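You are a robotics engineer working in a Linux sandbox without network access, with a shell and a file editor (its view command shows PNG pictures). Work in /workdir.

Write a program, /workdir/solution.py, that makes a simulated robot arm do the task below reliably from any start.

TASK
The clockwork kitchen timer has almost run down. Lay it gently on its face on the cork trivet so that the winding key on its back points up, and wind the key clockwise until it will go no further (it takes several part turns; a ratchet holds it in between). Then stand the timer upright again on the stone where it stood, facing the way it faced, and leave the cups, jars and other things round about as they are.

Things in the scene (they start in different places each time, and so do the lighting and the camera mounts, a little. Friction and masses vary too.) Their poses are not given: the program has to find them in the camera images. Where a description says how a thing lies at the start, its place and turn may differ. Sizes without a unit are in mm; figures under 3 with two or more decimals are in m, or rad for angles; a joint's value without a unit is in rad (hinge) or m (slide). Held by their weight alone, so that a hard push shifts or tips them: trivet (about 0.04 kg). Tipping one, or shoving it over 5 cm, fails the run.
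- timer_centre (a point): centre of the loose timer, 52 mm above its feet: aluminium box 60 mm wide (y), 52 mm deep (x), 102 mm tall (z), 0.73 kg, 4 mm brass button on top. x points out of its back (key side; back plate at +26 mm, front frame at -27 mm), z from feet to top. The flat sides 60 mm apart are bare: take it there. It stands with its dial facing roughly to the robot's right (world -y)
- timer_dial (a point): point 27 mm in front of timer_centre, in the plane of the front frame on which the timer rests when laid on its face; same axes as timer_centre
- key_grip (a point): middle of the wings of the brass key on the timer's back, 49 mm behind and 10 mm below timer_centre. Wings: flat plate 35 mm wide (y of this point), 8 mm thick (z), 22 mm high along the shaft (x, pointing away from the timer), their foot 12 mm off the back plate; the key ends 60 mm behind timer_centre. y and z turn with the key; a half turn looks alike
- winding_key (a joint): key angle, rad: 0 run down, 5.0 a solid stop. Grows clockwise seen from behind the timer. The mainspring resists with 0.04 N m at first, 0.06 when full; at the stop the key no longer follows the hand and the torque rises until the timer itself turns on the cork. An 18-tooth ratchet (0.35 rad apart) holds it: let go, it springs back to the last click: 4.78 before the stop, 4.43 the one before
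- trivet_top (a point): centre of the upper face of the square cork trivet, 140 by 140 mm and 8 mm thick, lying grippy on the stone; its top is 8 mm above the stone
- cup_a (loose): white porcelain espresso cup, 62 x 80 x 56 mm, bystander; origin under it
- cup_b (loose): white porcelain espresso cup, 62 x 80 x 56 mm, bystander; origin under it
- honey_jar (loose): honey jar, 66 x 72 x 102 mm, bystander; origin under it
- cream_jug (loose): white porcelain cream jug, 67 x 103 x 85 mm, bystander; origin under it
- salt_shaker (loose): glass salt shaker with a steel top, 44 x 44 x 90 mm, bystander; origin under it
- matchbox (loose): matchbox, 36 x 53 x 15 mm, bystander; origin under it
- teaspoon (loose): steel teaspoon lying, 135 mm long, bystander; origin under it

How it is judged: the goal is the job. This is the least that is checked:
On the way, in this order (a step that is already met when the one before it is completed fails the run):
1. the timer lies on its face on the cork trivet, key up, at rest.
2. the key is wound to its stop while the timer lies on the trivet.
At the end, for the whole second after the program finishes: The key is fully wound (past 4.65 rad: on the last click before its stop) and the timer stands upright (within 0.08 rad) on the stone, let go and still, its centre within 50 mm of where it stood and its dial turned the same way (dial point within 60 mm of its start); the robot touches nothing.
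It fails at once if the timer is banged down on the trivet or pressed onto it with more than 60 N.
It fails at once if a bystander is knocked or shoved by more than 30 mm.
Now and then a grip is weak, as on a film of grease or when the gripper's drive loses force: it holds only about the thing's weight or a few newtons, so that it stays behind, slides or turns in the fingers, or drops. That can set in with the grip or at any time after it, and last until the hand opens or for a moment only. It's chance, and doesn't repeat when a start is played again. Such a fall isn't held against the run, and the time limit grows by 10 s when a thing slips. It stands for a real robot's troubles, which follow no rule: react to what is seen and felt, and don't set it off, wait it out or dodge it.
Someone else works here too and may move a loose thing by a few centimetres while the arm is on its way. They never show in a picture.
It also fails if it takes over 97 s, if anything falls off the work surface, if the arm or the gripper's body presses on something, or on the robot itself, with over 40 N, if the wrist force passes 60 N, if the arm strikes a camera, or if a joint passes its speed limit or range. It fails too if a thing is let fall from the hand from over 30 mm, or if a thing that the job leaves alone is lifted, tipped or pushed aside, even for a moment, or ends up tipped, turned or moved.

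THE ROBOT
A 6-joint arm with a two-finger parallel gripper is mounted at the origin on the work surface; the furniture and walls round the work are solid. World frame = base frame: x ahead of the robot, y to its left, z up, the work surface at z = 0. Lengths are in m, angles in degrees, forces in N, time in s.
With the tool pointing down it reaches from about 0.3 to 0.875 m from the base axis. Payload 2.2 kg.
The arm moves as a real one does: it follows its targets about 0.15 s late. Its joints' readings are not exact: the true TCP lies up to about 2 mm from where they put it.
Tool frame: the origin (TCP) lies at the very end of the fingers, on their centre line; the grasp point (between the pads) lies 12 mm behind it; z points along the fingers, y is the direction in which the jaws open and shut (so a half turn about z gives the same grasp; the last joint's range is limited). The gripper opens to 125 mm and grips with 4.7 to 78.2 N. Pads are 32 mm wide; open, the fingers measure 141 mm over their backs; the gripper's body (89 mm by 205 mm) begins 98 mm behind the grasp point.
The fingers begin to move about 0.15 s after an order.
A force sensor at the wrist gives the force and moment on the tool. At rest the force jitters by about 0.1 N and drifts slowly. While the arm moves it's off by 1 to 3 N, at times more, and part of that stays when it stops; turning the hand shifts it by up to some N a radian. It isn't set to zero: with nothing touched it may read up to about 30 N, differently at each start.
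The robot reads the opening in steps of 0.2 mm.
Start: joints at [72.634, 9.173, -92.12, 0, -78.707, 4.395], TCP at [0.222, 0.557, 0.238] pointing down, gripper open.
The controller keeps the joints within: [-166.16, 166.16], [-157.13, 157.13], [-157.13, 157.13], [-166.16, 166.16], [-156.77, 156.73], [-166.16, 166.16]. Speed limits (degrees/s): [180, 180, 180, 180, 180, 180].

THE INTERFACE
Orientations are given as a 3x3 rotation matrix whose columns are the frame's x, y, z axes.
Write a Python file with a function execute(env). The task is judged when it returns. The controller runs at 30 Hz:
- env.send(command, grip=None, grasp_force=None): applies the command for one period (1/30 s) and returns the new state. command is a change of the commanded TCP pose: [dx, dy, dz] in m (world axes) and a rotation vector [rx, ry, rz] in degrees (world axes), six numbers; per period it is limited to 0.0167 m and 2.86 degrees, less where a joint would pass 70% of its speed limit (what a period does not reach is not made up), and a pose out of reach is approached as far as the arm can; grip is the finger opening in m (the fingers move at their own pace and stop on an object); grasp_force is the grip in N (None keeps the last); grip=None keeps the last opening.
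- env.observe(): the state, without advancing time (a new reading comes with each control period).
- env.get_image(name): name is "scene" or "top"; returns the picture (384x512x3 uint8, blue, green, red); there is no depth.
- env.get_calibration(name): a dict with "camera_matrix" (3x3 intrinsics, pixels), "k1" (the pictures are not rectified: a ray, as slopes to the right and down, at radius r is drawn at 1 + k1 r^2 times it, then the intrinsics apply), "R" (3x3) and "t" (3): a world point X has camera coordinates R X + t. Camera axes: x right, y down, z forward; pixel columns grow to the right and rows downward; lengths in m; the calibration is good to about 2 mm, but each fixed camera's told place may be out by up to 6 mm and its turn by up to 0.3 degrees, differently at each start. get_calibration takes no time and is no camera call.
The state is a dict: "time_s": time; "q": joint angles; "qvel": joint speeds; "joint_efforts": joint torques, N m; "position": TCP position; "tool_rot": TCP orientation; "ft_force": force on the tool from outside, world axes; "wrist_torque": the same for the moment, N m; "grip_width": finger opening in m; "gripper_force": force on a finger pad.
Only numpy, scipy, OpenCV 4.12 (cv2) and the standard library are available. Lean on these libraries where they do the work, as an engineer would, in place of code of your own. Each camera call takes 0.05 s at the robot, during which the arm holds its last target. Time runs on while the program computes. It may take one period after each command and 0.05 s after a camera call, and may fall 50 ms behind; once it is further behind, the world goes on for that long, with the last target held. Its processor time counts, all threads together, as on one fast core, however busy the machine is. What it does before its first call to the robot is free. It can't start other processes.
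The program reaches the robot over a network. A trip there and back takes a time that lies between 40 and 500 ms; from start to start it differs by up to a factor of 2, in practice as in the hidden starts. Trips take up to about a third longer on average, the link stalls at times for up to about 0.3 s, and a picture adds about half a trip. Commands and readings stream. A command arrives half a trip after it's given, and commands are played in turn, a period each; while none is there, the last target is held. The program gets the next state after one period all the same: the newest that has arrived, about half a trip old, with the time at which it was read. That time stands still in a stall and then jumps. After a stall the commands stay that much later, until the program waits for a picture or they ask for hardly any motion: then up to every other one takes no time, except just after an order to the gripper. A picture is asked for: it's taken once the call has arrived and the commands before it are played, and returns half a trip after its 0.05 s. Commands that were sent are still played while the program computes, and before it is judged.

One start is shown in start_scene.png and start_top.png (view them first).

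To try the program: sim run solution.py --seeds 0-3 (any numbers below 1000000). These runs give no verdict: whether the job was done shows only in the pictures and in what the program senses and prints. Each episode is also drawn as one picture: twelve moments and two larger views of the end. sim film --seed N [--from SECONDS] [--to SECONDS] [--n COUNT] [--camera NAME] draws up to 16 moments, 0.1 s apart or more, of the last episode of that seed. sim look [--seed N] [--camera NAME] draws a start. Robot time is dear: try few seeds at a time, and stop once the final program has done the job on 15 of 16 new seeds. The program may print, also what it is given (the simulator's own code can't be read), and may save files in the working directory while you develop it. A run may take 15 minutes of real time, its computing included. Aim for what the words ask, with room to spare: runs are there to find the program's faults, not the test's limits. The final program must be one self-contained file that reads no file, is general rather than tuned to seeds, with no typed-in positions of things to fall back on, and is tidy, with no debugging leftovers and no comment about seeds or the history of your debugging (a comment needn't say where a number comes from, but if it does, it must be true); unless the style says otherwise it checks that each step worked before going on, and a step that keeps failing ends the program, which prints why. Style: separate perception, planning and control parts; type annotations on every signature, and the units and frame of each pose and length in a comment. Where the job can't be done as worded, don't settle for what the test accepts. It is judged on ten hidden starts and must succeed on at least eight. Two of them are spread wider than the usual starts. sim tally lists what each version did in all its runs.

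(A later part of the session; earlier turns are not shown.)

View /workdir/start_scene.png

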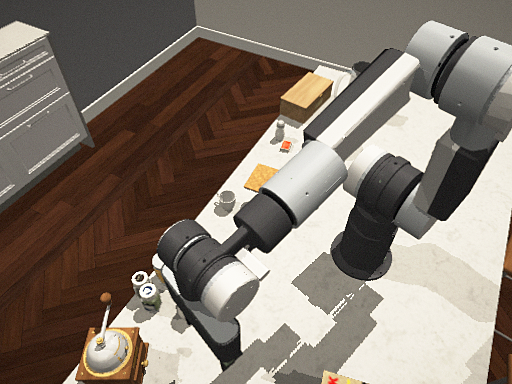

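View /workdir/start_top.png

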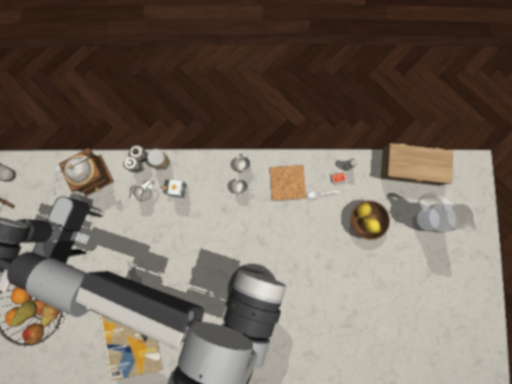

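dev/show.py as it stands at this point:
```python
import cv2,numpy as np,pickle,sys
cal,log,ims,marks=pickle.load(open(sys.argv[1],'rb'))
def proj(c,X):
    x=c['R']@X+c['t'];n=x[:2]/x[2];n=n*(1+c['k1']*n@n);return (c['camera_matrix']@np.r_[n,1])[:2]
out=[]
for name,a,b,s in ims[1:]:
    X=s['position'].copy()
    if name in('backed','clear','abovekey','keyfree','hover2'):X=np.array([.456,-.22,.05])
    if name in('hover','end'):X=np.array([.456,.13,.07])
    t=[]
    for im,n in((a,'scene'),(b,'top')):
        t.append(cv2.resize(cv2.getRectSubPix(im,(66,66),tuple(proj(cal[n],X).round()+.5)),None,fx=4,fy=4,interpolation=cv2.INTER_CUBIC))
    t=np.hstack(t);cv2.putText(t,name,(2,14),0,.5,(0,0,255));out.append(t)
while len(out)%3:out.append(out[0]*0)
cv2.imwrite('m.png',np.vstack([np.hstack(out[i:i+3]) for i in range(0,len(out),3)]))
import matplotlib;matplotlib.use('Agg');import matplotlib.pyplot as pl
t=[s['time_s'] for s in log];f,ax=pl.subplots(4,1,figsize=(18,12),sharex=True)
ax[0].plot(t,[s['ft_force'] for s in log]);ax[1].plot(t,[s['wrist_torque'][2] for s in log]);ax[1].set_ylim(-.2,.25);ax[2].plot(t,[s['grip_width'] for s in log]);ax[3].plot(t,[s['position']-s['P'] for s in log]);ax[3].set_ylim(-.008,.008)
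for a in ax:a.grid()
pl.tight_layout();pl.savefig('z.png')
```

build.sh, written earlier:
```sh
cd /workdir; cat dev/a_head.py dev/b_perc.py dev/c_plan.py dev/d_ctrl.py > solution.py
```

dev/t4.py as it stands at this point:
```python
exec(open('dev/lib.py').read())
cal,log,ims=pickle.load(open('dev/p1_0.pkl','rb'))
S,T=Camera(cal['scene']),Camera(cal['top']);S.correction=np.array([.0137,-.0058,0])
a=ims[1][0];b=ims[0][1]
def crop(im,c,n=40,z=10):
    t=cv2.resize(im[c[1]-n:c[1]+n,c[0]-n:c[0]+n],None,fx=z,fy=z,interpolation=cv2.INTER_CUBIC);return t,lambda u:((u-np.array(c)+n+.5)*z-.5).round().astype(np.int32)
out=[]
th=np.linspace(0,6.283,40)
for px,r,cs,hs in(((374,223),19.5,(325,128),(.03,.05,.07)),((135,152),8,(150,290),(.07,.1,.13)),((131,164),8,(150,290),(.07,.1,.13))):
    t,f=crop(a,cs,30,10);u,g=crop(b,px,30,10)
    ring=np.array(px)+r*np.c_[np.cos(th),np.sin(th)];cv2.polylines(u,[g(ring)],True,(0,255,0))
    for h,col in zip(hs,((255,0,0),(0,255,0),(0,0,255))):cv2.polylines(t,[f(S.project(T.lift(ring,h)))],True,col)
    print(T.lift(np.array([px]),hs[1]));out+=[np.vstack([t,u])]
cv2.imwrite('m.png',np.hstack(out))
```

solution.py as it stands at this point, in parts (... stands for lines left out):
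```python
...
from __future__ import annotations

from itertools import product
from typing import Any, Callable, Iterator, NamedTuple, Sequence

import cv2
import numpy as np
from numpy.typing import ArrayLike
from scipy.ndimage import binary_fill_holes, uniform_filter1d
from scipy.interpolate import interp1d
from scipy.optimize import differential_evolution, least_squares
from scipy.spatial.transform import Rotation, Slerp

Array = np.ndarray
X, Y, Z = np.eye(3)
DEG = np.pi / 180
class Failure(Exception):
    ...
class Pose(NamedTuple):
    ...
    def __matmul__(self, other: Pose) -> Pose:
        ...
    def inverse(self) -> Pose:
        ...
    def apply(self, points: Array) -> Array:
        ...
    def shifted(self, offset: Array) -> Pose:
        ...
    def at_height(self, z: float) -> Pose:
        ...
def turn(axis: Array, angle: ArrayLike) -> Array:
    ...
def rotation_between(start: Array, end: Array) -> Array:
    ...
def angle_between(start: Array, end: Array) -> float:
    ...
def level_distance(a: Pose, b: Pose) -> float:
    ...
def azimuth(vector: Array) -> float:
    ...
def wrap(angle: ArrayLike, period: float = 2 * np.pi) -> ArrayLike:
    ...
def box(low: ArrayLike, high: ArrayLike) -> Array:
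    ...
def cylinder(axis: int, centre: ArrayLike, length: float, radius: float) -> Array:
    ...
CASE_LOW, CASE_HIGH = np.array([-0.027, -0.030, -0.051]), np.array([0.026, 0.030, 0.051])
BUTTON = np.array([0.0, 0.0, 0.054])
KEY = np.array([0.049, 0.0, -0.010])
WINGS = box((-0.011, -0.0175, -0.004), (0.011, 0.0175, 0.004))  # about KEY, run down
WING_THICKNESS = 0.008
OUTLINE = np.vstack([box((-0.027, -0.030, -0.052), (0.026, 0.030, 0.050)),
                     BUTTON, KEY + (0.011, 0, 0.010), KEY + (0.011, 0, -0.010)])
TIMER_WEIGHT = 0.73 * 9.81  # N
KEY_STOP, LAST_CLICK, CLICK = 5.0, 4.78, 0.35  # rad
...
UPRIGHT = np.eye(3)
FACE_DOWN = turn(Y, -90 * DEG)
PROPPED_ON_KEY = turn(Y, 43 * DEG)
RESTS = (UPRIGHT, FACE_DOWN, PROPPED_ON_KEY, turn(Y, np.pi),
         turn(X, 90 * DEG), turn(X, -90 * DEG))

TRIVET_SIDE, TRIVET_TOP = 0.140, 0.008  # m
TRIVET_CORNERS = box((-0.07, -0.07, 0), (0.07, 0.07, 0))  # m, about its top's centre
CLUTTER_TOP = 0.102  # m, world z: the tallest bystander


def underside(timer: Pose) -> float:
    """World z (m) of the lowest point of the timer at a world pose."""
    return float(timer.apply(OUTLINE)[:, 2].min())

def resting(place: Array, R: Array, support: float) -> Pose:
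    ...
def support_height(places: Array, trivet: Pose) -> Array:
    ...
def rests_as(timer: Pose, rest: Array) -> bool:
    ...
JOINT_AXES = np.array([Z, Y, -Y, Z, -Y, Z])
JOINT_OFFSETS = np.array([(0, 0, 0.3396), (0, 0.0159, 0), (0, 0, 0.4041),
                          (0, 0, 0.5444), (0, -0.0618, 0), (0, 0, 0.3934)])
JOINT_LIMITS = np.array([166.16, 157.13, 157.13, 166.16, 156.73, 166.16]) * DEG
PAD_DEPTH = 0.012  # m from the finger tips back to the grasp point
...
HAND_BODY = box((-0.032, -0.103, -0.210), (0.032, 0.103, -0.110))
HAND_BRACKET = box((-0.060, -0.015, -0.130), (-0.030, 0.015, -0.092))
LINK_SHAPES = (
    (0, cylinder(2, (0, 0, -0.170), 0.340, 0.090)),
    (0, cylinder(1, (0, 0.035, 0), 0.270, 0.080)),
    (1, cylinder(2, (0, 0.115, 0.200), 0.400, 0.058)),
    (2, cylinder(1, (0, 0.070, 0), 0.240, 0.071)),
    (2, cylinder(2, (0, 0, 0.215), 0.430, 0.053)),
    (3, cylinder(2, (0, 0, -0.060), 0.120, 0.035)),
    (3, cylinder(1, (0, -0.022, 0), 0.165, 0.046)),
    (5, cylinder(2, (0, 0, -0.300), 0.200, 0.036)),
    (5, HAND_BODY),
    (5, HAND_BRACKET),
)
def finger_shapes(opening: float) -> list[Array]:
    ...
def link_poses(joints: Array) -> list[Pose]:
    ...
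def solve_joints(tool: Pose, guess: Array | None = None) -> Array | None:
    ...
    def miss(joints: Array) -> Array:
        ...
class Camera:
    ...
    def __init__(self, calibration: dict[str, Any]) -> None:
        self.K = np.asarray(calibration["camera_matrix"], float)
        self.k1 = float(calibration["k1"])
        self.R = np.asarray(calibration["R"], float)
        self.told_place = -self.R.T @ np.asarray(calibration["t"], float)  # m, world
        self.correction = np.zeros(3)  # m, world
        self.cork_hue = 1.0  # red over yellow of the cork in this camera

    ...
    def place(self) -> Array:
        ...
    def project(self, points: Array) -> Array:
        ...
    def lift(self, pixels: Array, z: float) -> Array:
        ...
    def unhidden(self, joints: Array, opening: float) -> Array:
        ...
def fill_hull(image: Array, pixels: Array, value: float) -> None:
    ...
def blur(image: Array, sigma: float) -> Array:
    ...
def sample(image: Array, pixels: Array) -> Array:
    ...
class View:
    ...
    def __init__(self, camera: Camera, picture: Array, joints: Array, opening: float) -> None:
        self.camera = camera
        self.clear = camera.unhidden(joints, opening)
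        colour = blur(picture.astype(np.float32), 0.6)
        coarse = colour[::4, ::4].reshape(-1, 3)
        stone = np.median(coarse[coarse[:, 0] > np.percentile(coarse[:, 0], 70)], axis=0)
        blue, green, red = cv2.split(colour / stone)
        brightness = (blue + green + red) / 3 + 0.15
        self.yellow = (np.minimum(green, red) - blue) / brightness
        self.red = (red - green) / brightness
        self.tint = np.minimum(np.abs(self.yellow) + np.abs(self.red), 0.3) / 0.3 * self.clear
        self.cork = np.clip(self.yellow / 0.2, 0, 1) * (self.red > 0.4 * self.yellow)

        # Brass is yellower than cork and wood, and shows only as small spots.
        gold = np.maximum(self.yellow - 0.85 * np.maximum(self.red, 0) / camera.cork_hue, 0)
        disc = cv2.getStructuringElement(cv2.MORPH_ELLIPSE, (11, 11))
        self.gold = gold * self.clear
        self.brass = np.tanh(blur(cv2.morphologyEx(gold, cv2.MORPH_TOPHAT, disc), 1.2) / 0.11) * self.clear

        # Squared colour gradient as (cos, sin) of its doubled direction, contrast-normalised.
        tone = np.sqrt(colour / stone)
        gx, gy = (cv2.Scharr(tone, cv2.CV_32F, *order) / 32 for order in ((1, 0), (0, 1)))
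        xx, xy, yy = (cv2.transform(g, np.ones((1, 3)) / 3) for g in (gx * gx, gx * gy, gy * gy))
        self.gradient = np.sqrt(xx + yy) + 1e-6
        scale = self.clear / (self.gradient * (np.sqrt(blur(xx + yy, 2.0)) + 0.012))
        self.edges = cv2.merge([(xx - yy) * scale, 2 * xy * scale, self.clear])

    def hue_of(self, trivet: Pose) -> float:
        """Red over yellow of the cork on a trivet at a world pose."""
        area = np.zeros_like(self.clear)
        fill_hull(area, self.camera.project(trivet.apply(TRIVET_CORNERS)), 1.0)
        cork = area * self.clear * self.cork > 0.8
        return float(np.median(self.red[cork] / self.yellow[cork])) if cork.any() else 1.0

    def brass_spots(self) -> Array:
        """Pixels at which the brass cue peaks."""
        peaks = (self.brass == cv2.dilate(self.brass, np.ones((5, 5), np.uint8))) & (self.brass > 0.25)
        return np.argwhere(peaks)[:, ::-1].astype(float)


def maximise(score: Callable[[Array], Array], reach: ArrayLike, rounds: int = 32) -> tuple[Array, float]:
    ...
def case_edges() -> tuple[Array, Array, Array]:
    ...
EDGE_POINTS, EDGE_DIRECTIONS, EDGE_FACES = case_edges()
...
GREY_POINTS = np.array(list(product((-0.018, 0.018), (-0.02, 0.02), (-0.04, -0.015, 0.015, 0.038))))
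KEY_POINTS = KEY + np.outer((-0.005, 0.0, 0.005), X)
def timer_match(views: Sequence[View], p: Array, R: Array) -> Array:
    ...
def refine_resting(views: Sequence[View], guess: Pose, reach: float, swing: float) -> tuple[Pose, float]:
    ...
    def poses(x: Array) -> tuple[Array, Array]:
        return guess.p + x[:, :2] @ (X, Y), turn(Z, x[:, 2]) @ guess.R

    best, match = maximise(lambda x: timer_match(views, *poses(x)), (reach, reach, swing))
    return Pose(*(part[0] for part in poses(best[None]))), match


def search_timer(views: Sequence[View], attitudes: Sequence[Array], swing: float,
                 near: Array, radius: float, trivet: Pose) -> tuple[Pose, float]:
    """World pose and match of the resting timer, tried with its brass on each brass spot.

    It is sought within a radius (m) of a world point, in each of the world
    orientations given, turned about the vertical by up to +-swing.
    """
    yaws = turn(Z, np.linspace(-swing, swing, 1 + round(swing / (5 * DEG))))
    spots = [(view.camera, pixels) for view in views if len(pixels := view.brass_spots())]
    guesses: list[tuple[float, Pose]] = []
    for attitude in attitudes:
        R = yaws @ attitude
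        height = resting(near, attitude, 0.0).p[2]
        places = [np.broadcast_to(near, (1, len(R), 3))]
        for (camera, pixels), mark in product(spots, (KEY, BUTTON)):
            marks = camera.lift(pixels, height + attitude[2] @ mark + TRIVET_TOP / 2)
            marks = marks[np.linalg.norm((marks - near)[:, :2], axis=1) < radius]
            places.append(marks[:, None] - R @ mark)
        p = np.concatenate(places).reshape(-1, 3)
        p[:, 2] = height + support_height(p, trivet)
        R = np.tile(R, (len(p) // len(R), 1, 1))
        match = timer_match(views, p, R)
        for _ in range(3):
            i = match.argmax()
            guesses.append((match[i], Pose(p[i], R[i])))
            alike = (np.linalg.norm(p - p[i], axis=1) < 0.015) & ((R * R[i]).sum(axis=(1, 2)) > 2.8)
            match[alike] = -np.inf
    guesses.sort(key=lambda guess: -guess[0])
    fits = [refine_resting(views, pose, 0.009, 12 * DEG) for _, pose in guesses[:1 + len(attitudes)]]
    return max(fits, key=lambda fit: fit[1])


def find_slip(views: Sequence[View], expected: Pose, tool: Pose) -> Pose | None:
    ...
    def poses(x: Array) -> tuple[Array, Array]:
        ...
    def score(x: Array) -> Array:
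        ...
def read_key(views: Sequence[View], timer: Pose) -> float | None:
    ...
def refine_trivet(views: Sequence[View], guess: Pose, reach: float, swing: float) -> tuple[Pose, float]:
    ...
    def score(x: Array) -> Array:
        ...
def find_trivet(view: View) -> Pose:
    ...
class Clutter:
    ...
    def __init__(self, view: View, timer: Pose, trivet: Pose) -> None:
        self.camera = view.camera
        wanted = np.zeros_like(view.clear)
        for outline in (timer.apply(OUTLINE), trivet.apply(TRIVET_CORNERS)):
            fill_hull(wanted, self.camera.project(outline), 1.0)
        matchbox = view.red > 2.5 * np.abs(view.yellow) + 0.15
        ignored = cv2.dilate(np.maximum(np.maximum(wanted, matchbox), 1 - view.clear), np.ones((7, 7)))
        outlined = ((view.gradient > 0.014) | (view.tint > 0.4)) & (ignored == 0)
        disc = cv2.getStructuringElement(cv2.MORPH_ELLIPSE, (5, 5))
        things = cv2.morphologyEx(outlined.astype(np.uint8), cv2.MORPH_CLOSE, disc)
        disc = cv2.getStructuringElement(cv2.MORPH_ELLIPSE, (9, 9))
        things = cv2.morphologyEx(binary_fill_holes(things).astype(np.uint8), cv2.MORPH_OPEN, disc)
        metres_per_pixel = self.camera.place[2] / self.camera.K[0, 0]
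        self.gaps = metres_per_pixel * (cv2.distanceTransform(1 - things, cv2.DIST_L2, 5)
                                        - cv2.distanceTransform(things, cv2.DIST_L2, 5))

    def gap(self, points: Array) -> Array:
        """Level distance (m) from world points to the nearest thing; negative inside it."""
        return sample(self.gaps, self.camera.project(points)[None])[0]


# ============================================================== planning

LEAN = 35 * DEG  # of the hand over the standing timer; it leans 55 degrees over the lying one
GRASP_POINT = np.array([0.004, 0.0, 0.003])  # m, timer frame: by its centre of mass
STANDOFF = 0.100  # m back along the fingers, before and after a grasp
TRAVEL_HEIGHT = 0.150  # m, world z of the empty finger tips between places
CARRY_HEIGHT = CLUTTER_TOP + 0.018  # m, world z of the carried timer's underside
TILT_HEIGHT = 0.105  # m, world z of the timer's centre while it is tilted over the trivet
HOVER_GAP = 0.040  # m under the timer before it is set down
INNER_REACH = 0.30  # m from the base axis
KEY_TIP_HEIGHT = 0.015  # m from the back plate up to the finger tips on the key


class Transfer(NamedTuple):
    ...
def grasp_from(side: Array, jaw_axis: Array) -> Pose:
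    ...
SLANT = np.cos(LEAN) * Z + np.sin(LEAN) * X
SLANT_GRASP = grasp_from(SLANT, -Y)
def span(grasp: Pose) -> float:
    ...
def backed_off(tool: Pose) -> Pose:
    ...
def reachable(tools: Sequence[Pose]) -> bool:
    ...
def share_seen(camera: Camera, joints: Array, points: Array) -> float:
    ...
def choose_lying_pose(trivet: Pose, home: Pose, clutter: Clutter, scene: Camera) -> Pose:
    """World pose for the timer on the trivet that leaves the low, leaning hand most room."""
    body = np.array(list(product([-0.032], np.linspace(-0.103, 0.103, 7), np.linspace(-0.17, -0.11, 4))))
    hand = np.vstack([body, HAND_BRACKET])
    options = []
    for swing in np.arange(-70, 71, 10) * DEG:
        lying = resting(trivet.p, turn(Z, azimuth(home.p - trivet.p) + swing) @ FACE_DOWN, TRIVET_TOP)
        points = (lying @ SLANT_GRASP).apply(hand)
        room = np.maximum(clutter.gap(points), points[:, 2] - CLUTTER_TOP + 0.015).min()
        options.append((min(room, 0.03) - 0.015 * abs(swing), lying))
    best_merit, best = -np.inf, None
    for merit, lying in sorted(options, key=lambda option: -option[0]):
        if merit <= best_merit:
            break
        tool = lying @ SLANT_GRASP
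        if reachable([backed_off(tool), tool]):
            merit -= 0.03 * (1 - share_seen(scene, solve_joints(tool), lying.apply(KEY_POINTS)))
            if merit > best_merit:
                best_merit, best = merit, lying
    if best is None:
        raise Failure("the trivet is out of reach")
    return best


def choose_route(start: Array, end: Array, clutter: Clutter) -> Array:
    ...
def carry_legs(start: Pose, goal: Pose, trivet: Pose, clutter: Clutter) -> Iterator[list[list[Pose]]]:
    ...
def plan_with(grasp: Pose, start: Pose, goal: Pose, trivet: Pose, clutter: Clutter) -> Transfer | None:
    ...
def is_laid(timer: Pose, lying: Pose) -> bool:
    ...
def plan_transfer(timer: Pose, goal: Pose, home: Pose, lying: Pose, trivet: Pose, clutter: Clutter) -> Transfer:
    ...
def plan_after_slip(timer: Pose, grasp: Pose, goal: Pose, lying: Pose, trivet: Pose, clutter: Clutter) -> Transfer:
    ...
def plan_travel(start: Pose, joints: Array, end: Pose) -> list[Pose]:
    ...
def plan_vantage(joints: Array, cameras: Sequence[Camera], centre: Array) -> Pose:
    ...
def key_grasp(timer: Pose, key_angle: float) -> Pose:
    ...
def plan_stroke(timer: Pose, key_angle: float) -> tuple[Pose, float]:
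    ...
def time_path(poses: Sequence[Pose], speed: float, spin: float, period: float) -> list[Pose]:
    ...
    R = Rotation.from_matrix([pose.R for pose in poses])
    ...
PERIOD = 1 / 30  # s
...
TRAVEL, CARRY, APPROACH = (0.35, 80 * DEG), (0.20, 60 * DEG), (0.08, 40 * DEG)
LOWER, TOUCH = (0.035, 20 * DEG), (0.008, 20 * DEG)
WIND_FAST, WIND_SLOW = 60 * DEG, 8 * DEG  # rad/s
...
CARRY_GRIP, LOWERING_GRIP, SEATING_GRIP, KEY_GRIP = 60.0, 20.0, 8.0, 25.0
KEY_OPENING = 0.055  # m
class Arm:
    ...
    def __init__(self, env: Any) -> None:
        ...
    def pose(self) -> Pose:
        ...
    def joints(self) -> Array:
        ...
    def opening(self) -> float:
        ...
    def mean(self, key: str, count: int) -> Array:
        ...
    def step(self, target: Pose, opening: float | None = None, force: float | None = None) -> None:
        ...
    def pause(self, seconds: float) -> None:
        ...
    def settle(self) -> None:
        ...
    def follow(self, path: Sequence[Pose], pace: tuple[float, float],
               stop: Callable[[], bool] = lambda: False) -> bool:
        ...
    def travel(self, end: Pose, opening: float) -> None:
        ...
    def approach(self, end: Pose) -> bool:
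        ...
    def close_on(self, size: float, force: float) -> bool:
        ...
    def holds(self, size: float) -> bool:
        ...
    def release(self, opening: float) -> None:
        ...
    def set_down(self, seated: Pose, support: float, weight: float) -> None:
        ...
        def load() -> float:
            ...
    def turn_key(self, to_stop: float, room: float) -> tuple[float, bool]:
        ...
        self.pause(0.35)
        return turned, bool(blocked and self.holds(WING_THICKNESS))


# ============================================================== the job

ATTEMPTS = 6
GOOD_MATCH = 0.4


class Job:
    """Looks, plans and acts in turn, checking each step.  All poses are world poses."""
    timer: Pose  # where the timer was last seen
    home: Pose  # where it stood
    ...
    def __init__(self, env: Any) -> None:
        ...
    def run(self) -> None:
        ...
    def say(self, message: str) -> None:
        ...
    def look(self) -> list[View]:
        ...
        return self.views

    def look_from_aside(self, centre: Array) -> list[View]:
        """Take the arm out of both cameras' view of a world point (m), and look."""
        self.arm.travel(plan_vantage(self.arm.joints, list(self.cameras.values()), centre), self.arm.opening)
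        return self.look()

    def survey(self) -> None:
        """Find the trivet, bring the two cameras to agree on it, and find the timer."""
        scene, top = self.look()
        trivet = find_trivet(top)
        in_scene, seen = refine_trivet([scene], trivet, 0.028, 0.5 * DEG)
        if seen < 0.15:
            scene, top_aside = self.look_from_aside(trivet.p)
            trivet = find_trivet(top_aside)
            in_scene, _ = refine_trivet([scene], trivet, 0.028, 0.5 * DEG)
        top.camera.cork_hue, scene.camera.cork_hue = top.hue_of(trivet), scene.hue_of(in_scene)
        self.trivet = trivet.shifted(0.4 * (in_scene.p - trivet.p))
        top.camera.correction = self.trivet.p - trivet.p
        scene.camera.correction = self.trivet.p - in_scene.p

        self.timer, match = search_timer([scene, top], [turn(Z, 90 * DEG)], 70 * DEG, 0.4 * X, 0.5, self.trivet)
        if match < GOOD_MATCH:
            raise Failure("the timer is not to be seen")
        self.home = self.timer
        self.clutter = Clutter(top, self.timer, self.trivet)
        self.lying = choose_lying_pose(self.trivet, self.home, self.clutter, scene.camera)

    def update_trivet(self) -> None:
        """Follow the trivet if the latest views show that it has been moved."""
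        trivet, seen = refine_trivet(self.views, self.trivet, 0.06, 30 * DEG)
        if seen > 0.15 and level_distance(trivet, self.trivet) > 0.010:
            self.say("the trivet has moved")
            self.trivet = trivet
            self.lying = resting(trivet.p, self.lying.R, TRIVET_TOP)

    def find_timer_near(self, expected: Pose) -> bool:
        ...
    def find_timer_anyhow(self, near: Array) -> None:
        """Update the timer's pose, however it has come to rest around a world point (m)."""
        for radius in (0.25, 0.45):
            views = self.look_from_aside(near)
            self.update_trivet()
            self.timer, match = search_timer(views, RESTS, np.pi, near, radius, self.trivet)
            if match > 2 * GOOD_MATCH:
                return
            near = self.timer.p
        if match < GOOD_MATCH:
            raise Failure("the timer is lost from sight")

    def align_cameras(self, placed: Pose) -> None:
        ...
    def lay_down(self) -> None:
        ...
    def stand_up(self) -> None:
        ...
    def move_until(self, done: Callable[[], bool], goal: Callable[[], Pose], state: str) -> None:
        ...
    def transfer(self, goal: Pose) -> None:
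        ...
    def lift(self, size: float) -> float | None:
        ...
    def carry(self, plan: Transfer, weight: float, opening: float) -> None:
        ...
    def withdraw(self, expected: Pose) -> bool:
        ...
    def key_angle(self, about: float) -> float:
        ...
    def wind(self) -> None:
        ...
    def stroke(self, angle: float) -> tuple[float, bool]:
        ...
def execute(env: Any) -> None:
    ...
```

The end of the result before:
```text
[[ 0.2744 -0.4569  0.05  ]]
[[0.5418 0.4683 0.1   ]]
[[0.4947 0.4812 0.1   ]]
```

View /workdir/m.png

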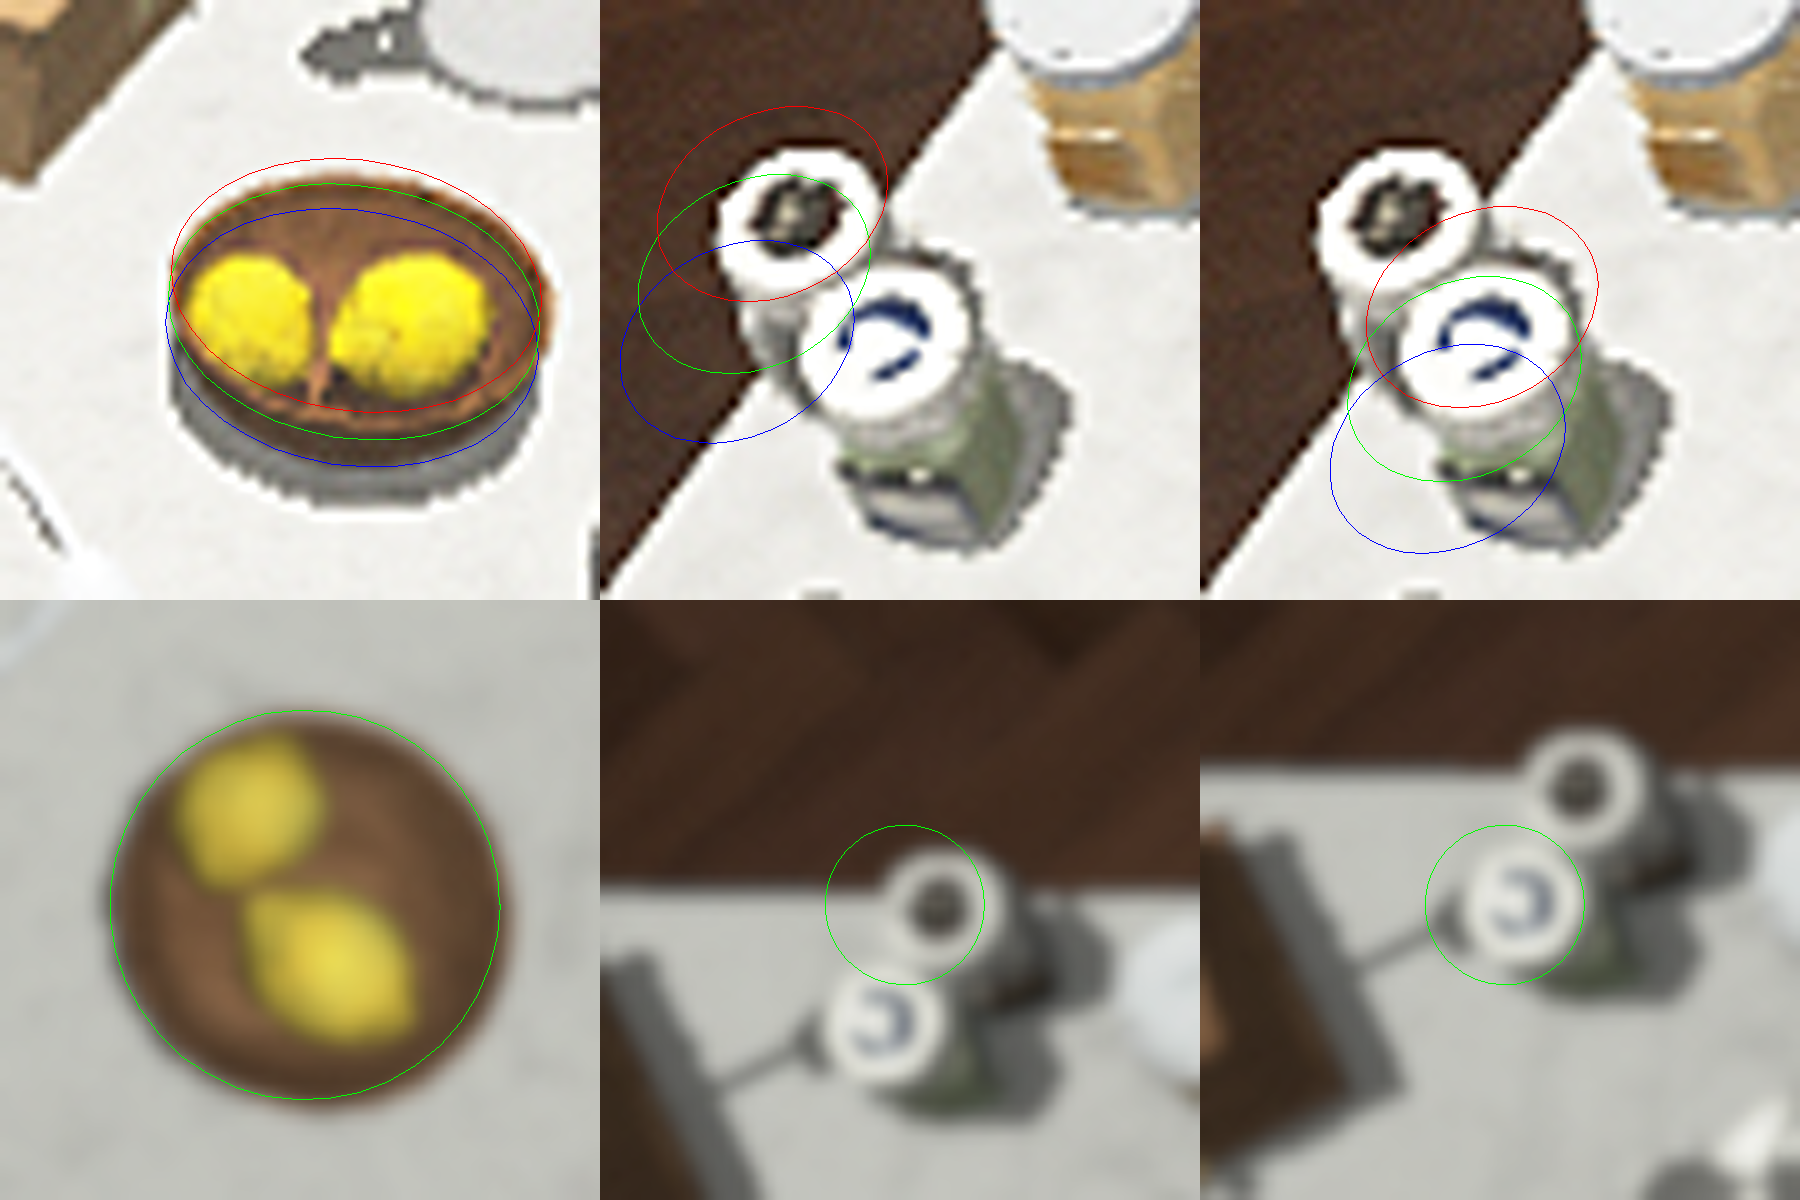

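```bash
cd /workdir; cat > dev/ed.py <<'E'
def edit(f,*pairs):
    s=open(f).read()
    for a,b in zip(pairs[::2],pairs[1::2]):
        assert s.count(a)==1,(s.count(a),a);s=s.replace(a,b)
    open(f,'w').write(s)
def between(f,a,b,new):
    s=open(f).read();i=s.index(a);j=s.index(b,i) if b else len(s);open(f,'w').write(s[:i]+new+s[j:])
A,B,C,D=[f'/workdir/dev/{n}.py' for n in('a_head','b_perc','c_plan','d_ctrl')]
E
python3 - <<'E'
exec(open('dev/ed.py').read())
edit(A,"CLUTTER_TOP = 0.102  # m, world z: the tallest bystander","CLUTTER_TOP = 0.115  # m, world z: nothing in the working area is taller",
"from scipy.ndimage import binary_fill_holes, uniform_filter1d","from scipy.ndimage import uniform_filter1d")
edit(B,"        self.cork_hue = 1.0  # red over yellow of the cork in this camera\n","",
"0.85 * np.maximum(self.red, 0) / camera.cork_hue","0.6 * np.maximum(self.red, 0)","/ 0.11)","/ 0.15)",
'''        disc = cv2.getStructuringElement(cv2.MORPH_ELLIPSE, (9, 9))
        things = cv2.morphologyEx(binary_fill_holes(things).astype(np.uint8), cv2.MORPH_OPEN, disc)
''','''        _, labels, stats, _ = cv2.connectedComponentsWithStats(1 - things, connectivity=4)
        things[stats[labels, cv2.CC_STAT_AREA] < 300] = 1  # the plain inside of a lid or a cup
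        disc = cv2.getStructuringElement(cv2.MORPH_ELLIPSE, (9, 9))
        things = cv2.morphologyEx(things, cv2.MORPH_OPEN, disc)  # the spoon is thin, and low
''')
between(B,"    def hue_of","    def brass_spots","")
edit(C,"0.004, 0.0, 0.003","0.004, 0.0, 0.006","CLUTTER_TOP + 0.018","CLUTTER_TOP + 0.010",
"    hand = np.vstack([body, HAND_BRACKET])\n","",
'''        points = (lying @ SLANT_GRASP).apply(hand)
        room = np.maximum(clutter.gap(points), points[:, 2] - CLUTTER_TOP + 0.015).min()
        options.append((min(room, 0.03) - 0.015 * abs(swing), lying))
''','''        tool = lying @ SLANT_GRASP
        points = tool.apply(body)
        body_room = np.maximum(clutter.gap(points), points[:, 2] - CLUTTER_TOP + 0.025).min()
        bracket_room = clutter.gap(tool.apply(HAND_BRACKET)).min()  # it hangs lower than the body
        options.append((min(body_room, 0.025) + 2 * min(bracket_room, 0.025) - 0.015 * abs(swing), lying))
''')
between(D,"    def survey","    def update_trivet",'''    def survey(self) -> None:
        """Find the trivet and the timer, from a better vantage if the first look leaves doubt."""
        scene, top = self.look()
        if not self.size_up(scene, top, top):
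            scene, _ = self.look_from_aside((self.timer.p + self.trivet.p) / 2)
            self.size_up(scene, self.views[1], top)
        self.home = self.timer
        self.clutter = Clutter(top, self.timer, self.trivet)
        self.lying = choose_lying_pose(self.trivet, self.home, self.clutter, scene.camera)

    def size_up(self, scene: View, top: View, first_top: View) -> bool:
        """Bring the cameras to agree on the trivet, then find the timer; returns if both are sure."""
        trivet = find_trivet(first_top)
        in_scene, seen = refine_trivet([scene], trivet, 0.028, 0.5 * DEG)
        self.trivet = trivet.shifted(0.4 * (in_scene.p - trivet.p))
        top.camera.correction = top.camera.correction + self.trivet.p - trivet.p
        scene.camera.correction = scene.camera.correction + self.trivet.p - in_scene.p
        self.timer, match = search_timer([scene, top], [turn(Z, 90 * DEG)], 70 * DEG, 0.4 * X, 0.5, self.trivet)
        return seen > 0.15 and match > SURE_MATCH

''')
edit(D,"GOOD_MATCH = 0.4","FAIR_MATCH, SURE_MATCH = 0.3, 0.9","match > 2 * GOOD_MATCH","match > SURE_MATCH")
s=open(D).read().replace("GOOD_MATCH","FAIR_MATCH");open(D,'w').write(s)
E
cat > dev/rec.py <<'E'


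import pickle, os
_execute=execute
FAULT=None
class _Env:
    def __init__(s,env):s.e=env;s.log=[];s.ims=[];s.calls=[];s.cal={n:env.get_calibration(n) for n in('scene','top')};s.hook=None
    def observe(s):return s.e.observe()
    def get_calibration(s,n):return s.cal[n]
    def get_image(s,n):
        im=s.e.get_image(n);s.ims.append((n,im,s.log[-1] if s.log else s.e.observe(),s.job.cameras[n].correction.copy()));return im
    def send(s,c,grip=None,grasp_force=None):
        if s.hook:grip,grasp_force=s.hook(s,grip,grasp_force)
        r=s.e.send(c,grip,grasp_force);d=dict(r);d['P']=s.job.arm.target.p;s.log.append(d);return r
def execute(env):
    E=_Env(env);g=globals();np.set_printoptions(precision=4,suppress=True,linewidth=200)
    def plain(x):
        if isinstance(x,Pose):return (x.p,x.R)
        if isinstance(x,(tuple,list)):return [plain(i) for i in x]
        return None if isinstance(x,View) else x
    def brief(x):
        if isinstance(x,Pose):return f'{(x.p*1000).round().astype(int)} up{x.R[2].round(2)} y{azimuth(x.R[:,1])/DEG:.0f}'
        if isinstance(x,tuple):return ' '.join(brief(i) for i in x)
        return f'{x:.2f}' if isinstance(x,float) else str(x)
    def spy(name,f):
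        def w(*a):
            r=f(*a);t=E.log[-1]['time_s'] if E.log else 0;E.calls.append((name,len(E.ims),t,plain(a[1:]),plain(r)))
            if VERB:print(f'   {t:5.1f} {name} {brief(r)}'+(f' to_stop {a[1]:.2f}' if name=='turn_key' else ''))
            return r
        return w
    saved={n:g[n] for n in('search_timer','find_slip','read_key')};savedm=(Arm.turn_key,Job.lift,Job.__init__,Job.align_cameras)
    for n in saved:g[n]=spy(n,saved[n])
    Arm.turn_key=spy('turn_key',Arm.turn_key);Job.lift=spy('lift',Job.lift)
    def init(j,e):E.job=j;savedm[2](j,e)
    def al(j,p):
        if VERB:print('   align',((p.p-j.timer.p)*1000).round(1),'seat z',round(1000*((j.arm.pose.shifted(STANDOFF*j.arm.pose.R[:,2])@SLANT_GRASP.inverse()).p[2]-p.p[2]),1))
        savedm[3](j,p)
    Job.__init__=init;Job.align_cameras=al
    if FAULT:E.hook=FAULT(E)
    try:_execute(E)
    finally:
        g.update(saved);Arm.turn_key,Job.lift,Job.__init__,Job.align_cameras=savedm
        k=0
        while os.path.exists(f'/workdir/dev/r_{k}.pkl'):k+=1
        pickle.dump((E.cal,E.log,E.ims,E.calls),open(f'/workdir/dev/r_{k}.pkl','wb'));print('rec',k)
VERB=True
E
echo 'cat solution.py dev/rec.py > dev/run.py' >> dev/build.sh; sh dev/build.sh; time sim run dev/run.py --seeds 1-2
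```

```text
seed 1: ran (58.29 s, 0.92 s of it while the program computed)
  peaks (forces smoothed over 0.04 s; joint_speed as a share of its limit): {'wrist_N': 14.57, 'joint_speed': 0.55}
  printed:
         0.4 search_timer [390 303  52] up[0. 0. 1.] y-152 0.62
         3.2 search_timer [388 302  52] up[0. 0. 1.] y-154 2.51
         5.8 search_timer [385 301  52] up[0. 0. 1.] y-155 1.26
         9.9 lift 7.55
        16.1 find_slip None
        21.3 search_timer [451 -82  35] up[1. 0. 0.] y160 1.67
       align [ 3.5 -7.9  0. ] seat z 3.2
     21.3 s  the timer is laid on the trivet
        21.3 read_key 1.61
        23.9 search_timer [455 -90  35] up[1. 0. 0.] y161 0.89
        32.1 turn_key 3.29 True to_stop 3.18
        34.4 search_timer [454 -89  35] up[1. 0. 0.] y155 0.93
        34.4 read_key 1.54
     34.4 s  the key is at 4.68 rad, against its stop
        38.6 search_timer [453 -88  35] up[1. 0. 0.] y154 1.68
        43.0 lift 7.86
        46.2 find_slip None
        50.6 find_slip None
        56.9 search_timer [388 289  52] up[0. 0. 1.] y-157 1.38
       align [1.  3.1 0. ] seat z -3.5
     56.9 s  the timer is standing in its place
    rec 0
seed 2: ran (73.9 s, 1.02 s of it while the program computed)
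  peaks (forces smoothed over 0.04 s; joint_speed as a share of its limit): {'wrist_N': 15.68, 'joint_speed': 0.49}; upsets: ['trivet was moved 19 mm at 11.6 s']
  printed:
         0.4 search_timer [486 144  52] up[0. 0. 1.] y-177 1.79
         3.6 search_timer [485 148  52] up[0. 0. 1.] y-178 0.66
         8.0 lift 7.30
        14.8 find_slip None
     14.8 s  the trivet has moved
        20.9 search_timer [ 496 -225   35] up[1. 0. 0.] y-169 1.00
       align [-5.7 -8.7  0. ] seat z 4.6
     20.9 s  the timer is laid on the trivet
        20.9 read_key 2.44
        23.6 search_timer [ 490 -230   35] up[1. 0. 0.] y180 0.69
        28.9 turn_key 1.58 True to_stop 2.35
        31.4 search_timer [ 484 -214   35] up[1. 0. 0.] y170 0.90
        31.4 read_key 0.56
     31.4 s  the key is at 3.70 rad
        35.1 search_timer [ 485 -216   35] up[1. 0. 0.] y171 0.89
        41.1 turn_key 1.16 True to_stop 1.09
        43.3 search_timer [ 477 -214   35] up[1. 0. 0.] y166 0.94
        43.3 read_key 2.51
     43.3 s  the key is at 5.65 rad, against its stop
        45.4 search_timer [ 477 -214   35] up[1. 0. 0.] y168 0.81
        51.1 search_timer [ 477 -215   35] up[1. 0. 0.] y167 0.80
        51.1 read_key 2.79
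     51.1 s  the key is at 2.79 rad
        52.7 search_timer [ 477 -214   35] up[1. 0. 0.] y166 0.86
        58.3 search_timer [ 477 -215   35] up[1. 0. 0.] y166 0.88
        58.3 read_key 2.65
     58.3 s  the key is at 2.65 rad
        59.8 search_timer [ 476 -213   35] up[1. 0. 0.] y166 0.85
        65.4 search_timer [ 476 -213   35] up[1. 0. 0.] y166 0.86
        65.4 read_key 2.58
     65.4 s  the key is at 2.58 rad
        66.8 search_timer [ 477 -214   35] up[1. 0. 0.] y169 0.82
        72.4 search_timer [ 477 -214   35] up[1. 0. 0.] y169 0.79
        72.4 read_key 2.86
     72.4 s  the key is at 2.86 rad
    Stopped: the key is still not at its stop after 6 strokes.
    rec 1
seed 1 drawn, picture: /workdir/pics/film_29_1.png
seed 2 drawn, picture: /workdir/pics/film_29_2.png
2 run

real	1m13.645s
user	0m0.025s
sys	0m0.004s
```

```bash
cd /workdir; cat > dev/show.py <<'E'
exec(open('dev/lib.py').read());exec(open('dev/plot.py').read())
def load(k):return pickle.load(open(f'dev/r_{k}.pkl','rb'))
def views(cal,ims,n):
    o=[]
    for name,im,s,c in ims[n-2:n]:
        C=Camera(cal[name]);C.correction=c;o.append(View(C,im,s['q']*DEG,s['grip_width']))
    return o,[x[1] for x in ims[n-2:n]]
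if len(sys.argv)>1 and sys.argv[0].endswith('show.py'):
  out=[]
  for k in sys.argv[1:]:
    cal,log,ims,calls=load(k)
    for name,n,t,a,r in calls:
        if name not in('search_timer','find_slip','read_key'):continue
        v,im=views(cal,ims,n);p=Pose(*(r[0] if name=='search_timer' else (r or a[0]) if name=='find_slip' else a[0]))
        x=np.hstack([tile(im[i],v[i],p,r if name=='read_key' else None) for i in(0,1)]);cv2.putText(x,f'{k} {t:.1f} {name}',(2,14),0,.5,(0,0,255));out.append(x)
  grid(out[:32],4,'m.png')
  g=lambda k:np.array([s[k] for s in log])
  plot(g('time_s'),[('F',g('ft_force'),None),('Tz',g('wrist_torque')[:,2]-np.median(g('wrist_torque')[:,2]),(-.15,.3)),('w',g('grip_width'),None),('gf',g('gripper_force'),None),('z',g('position')[:,2],None)],'z.png')
E
python3 dev/show.py 1
```

View /workdir/m.png

View /workdir/z.png

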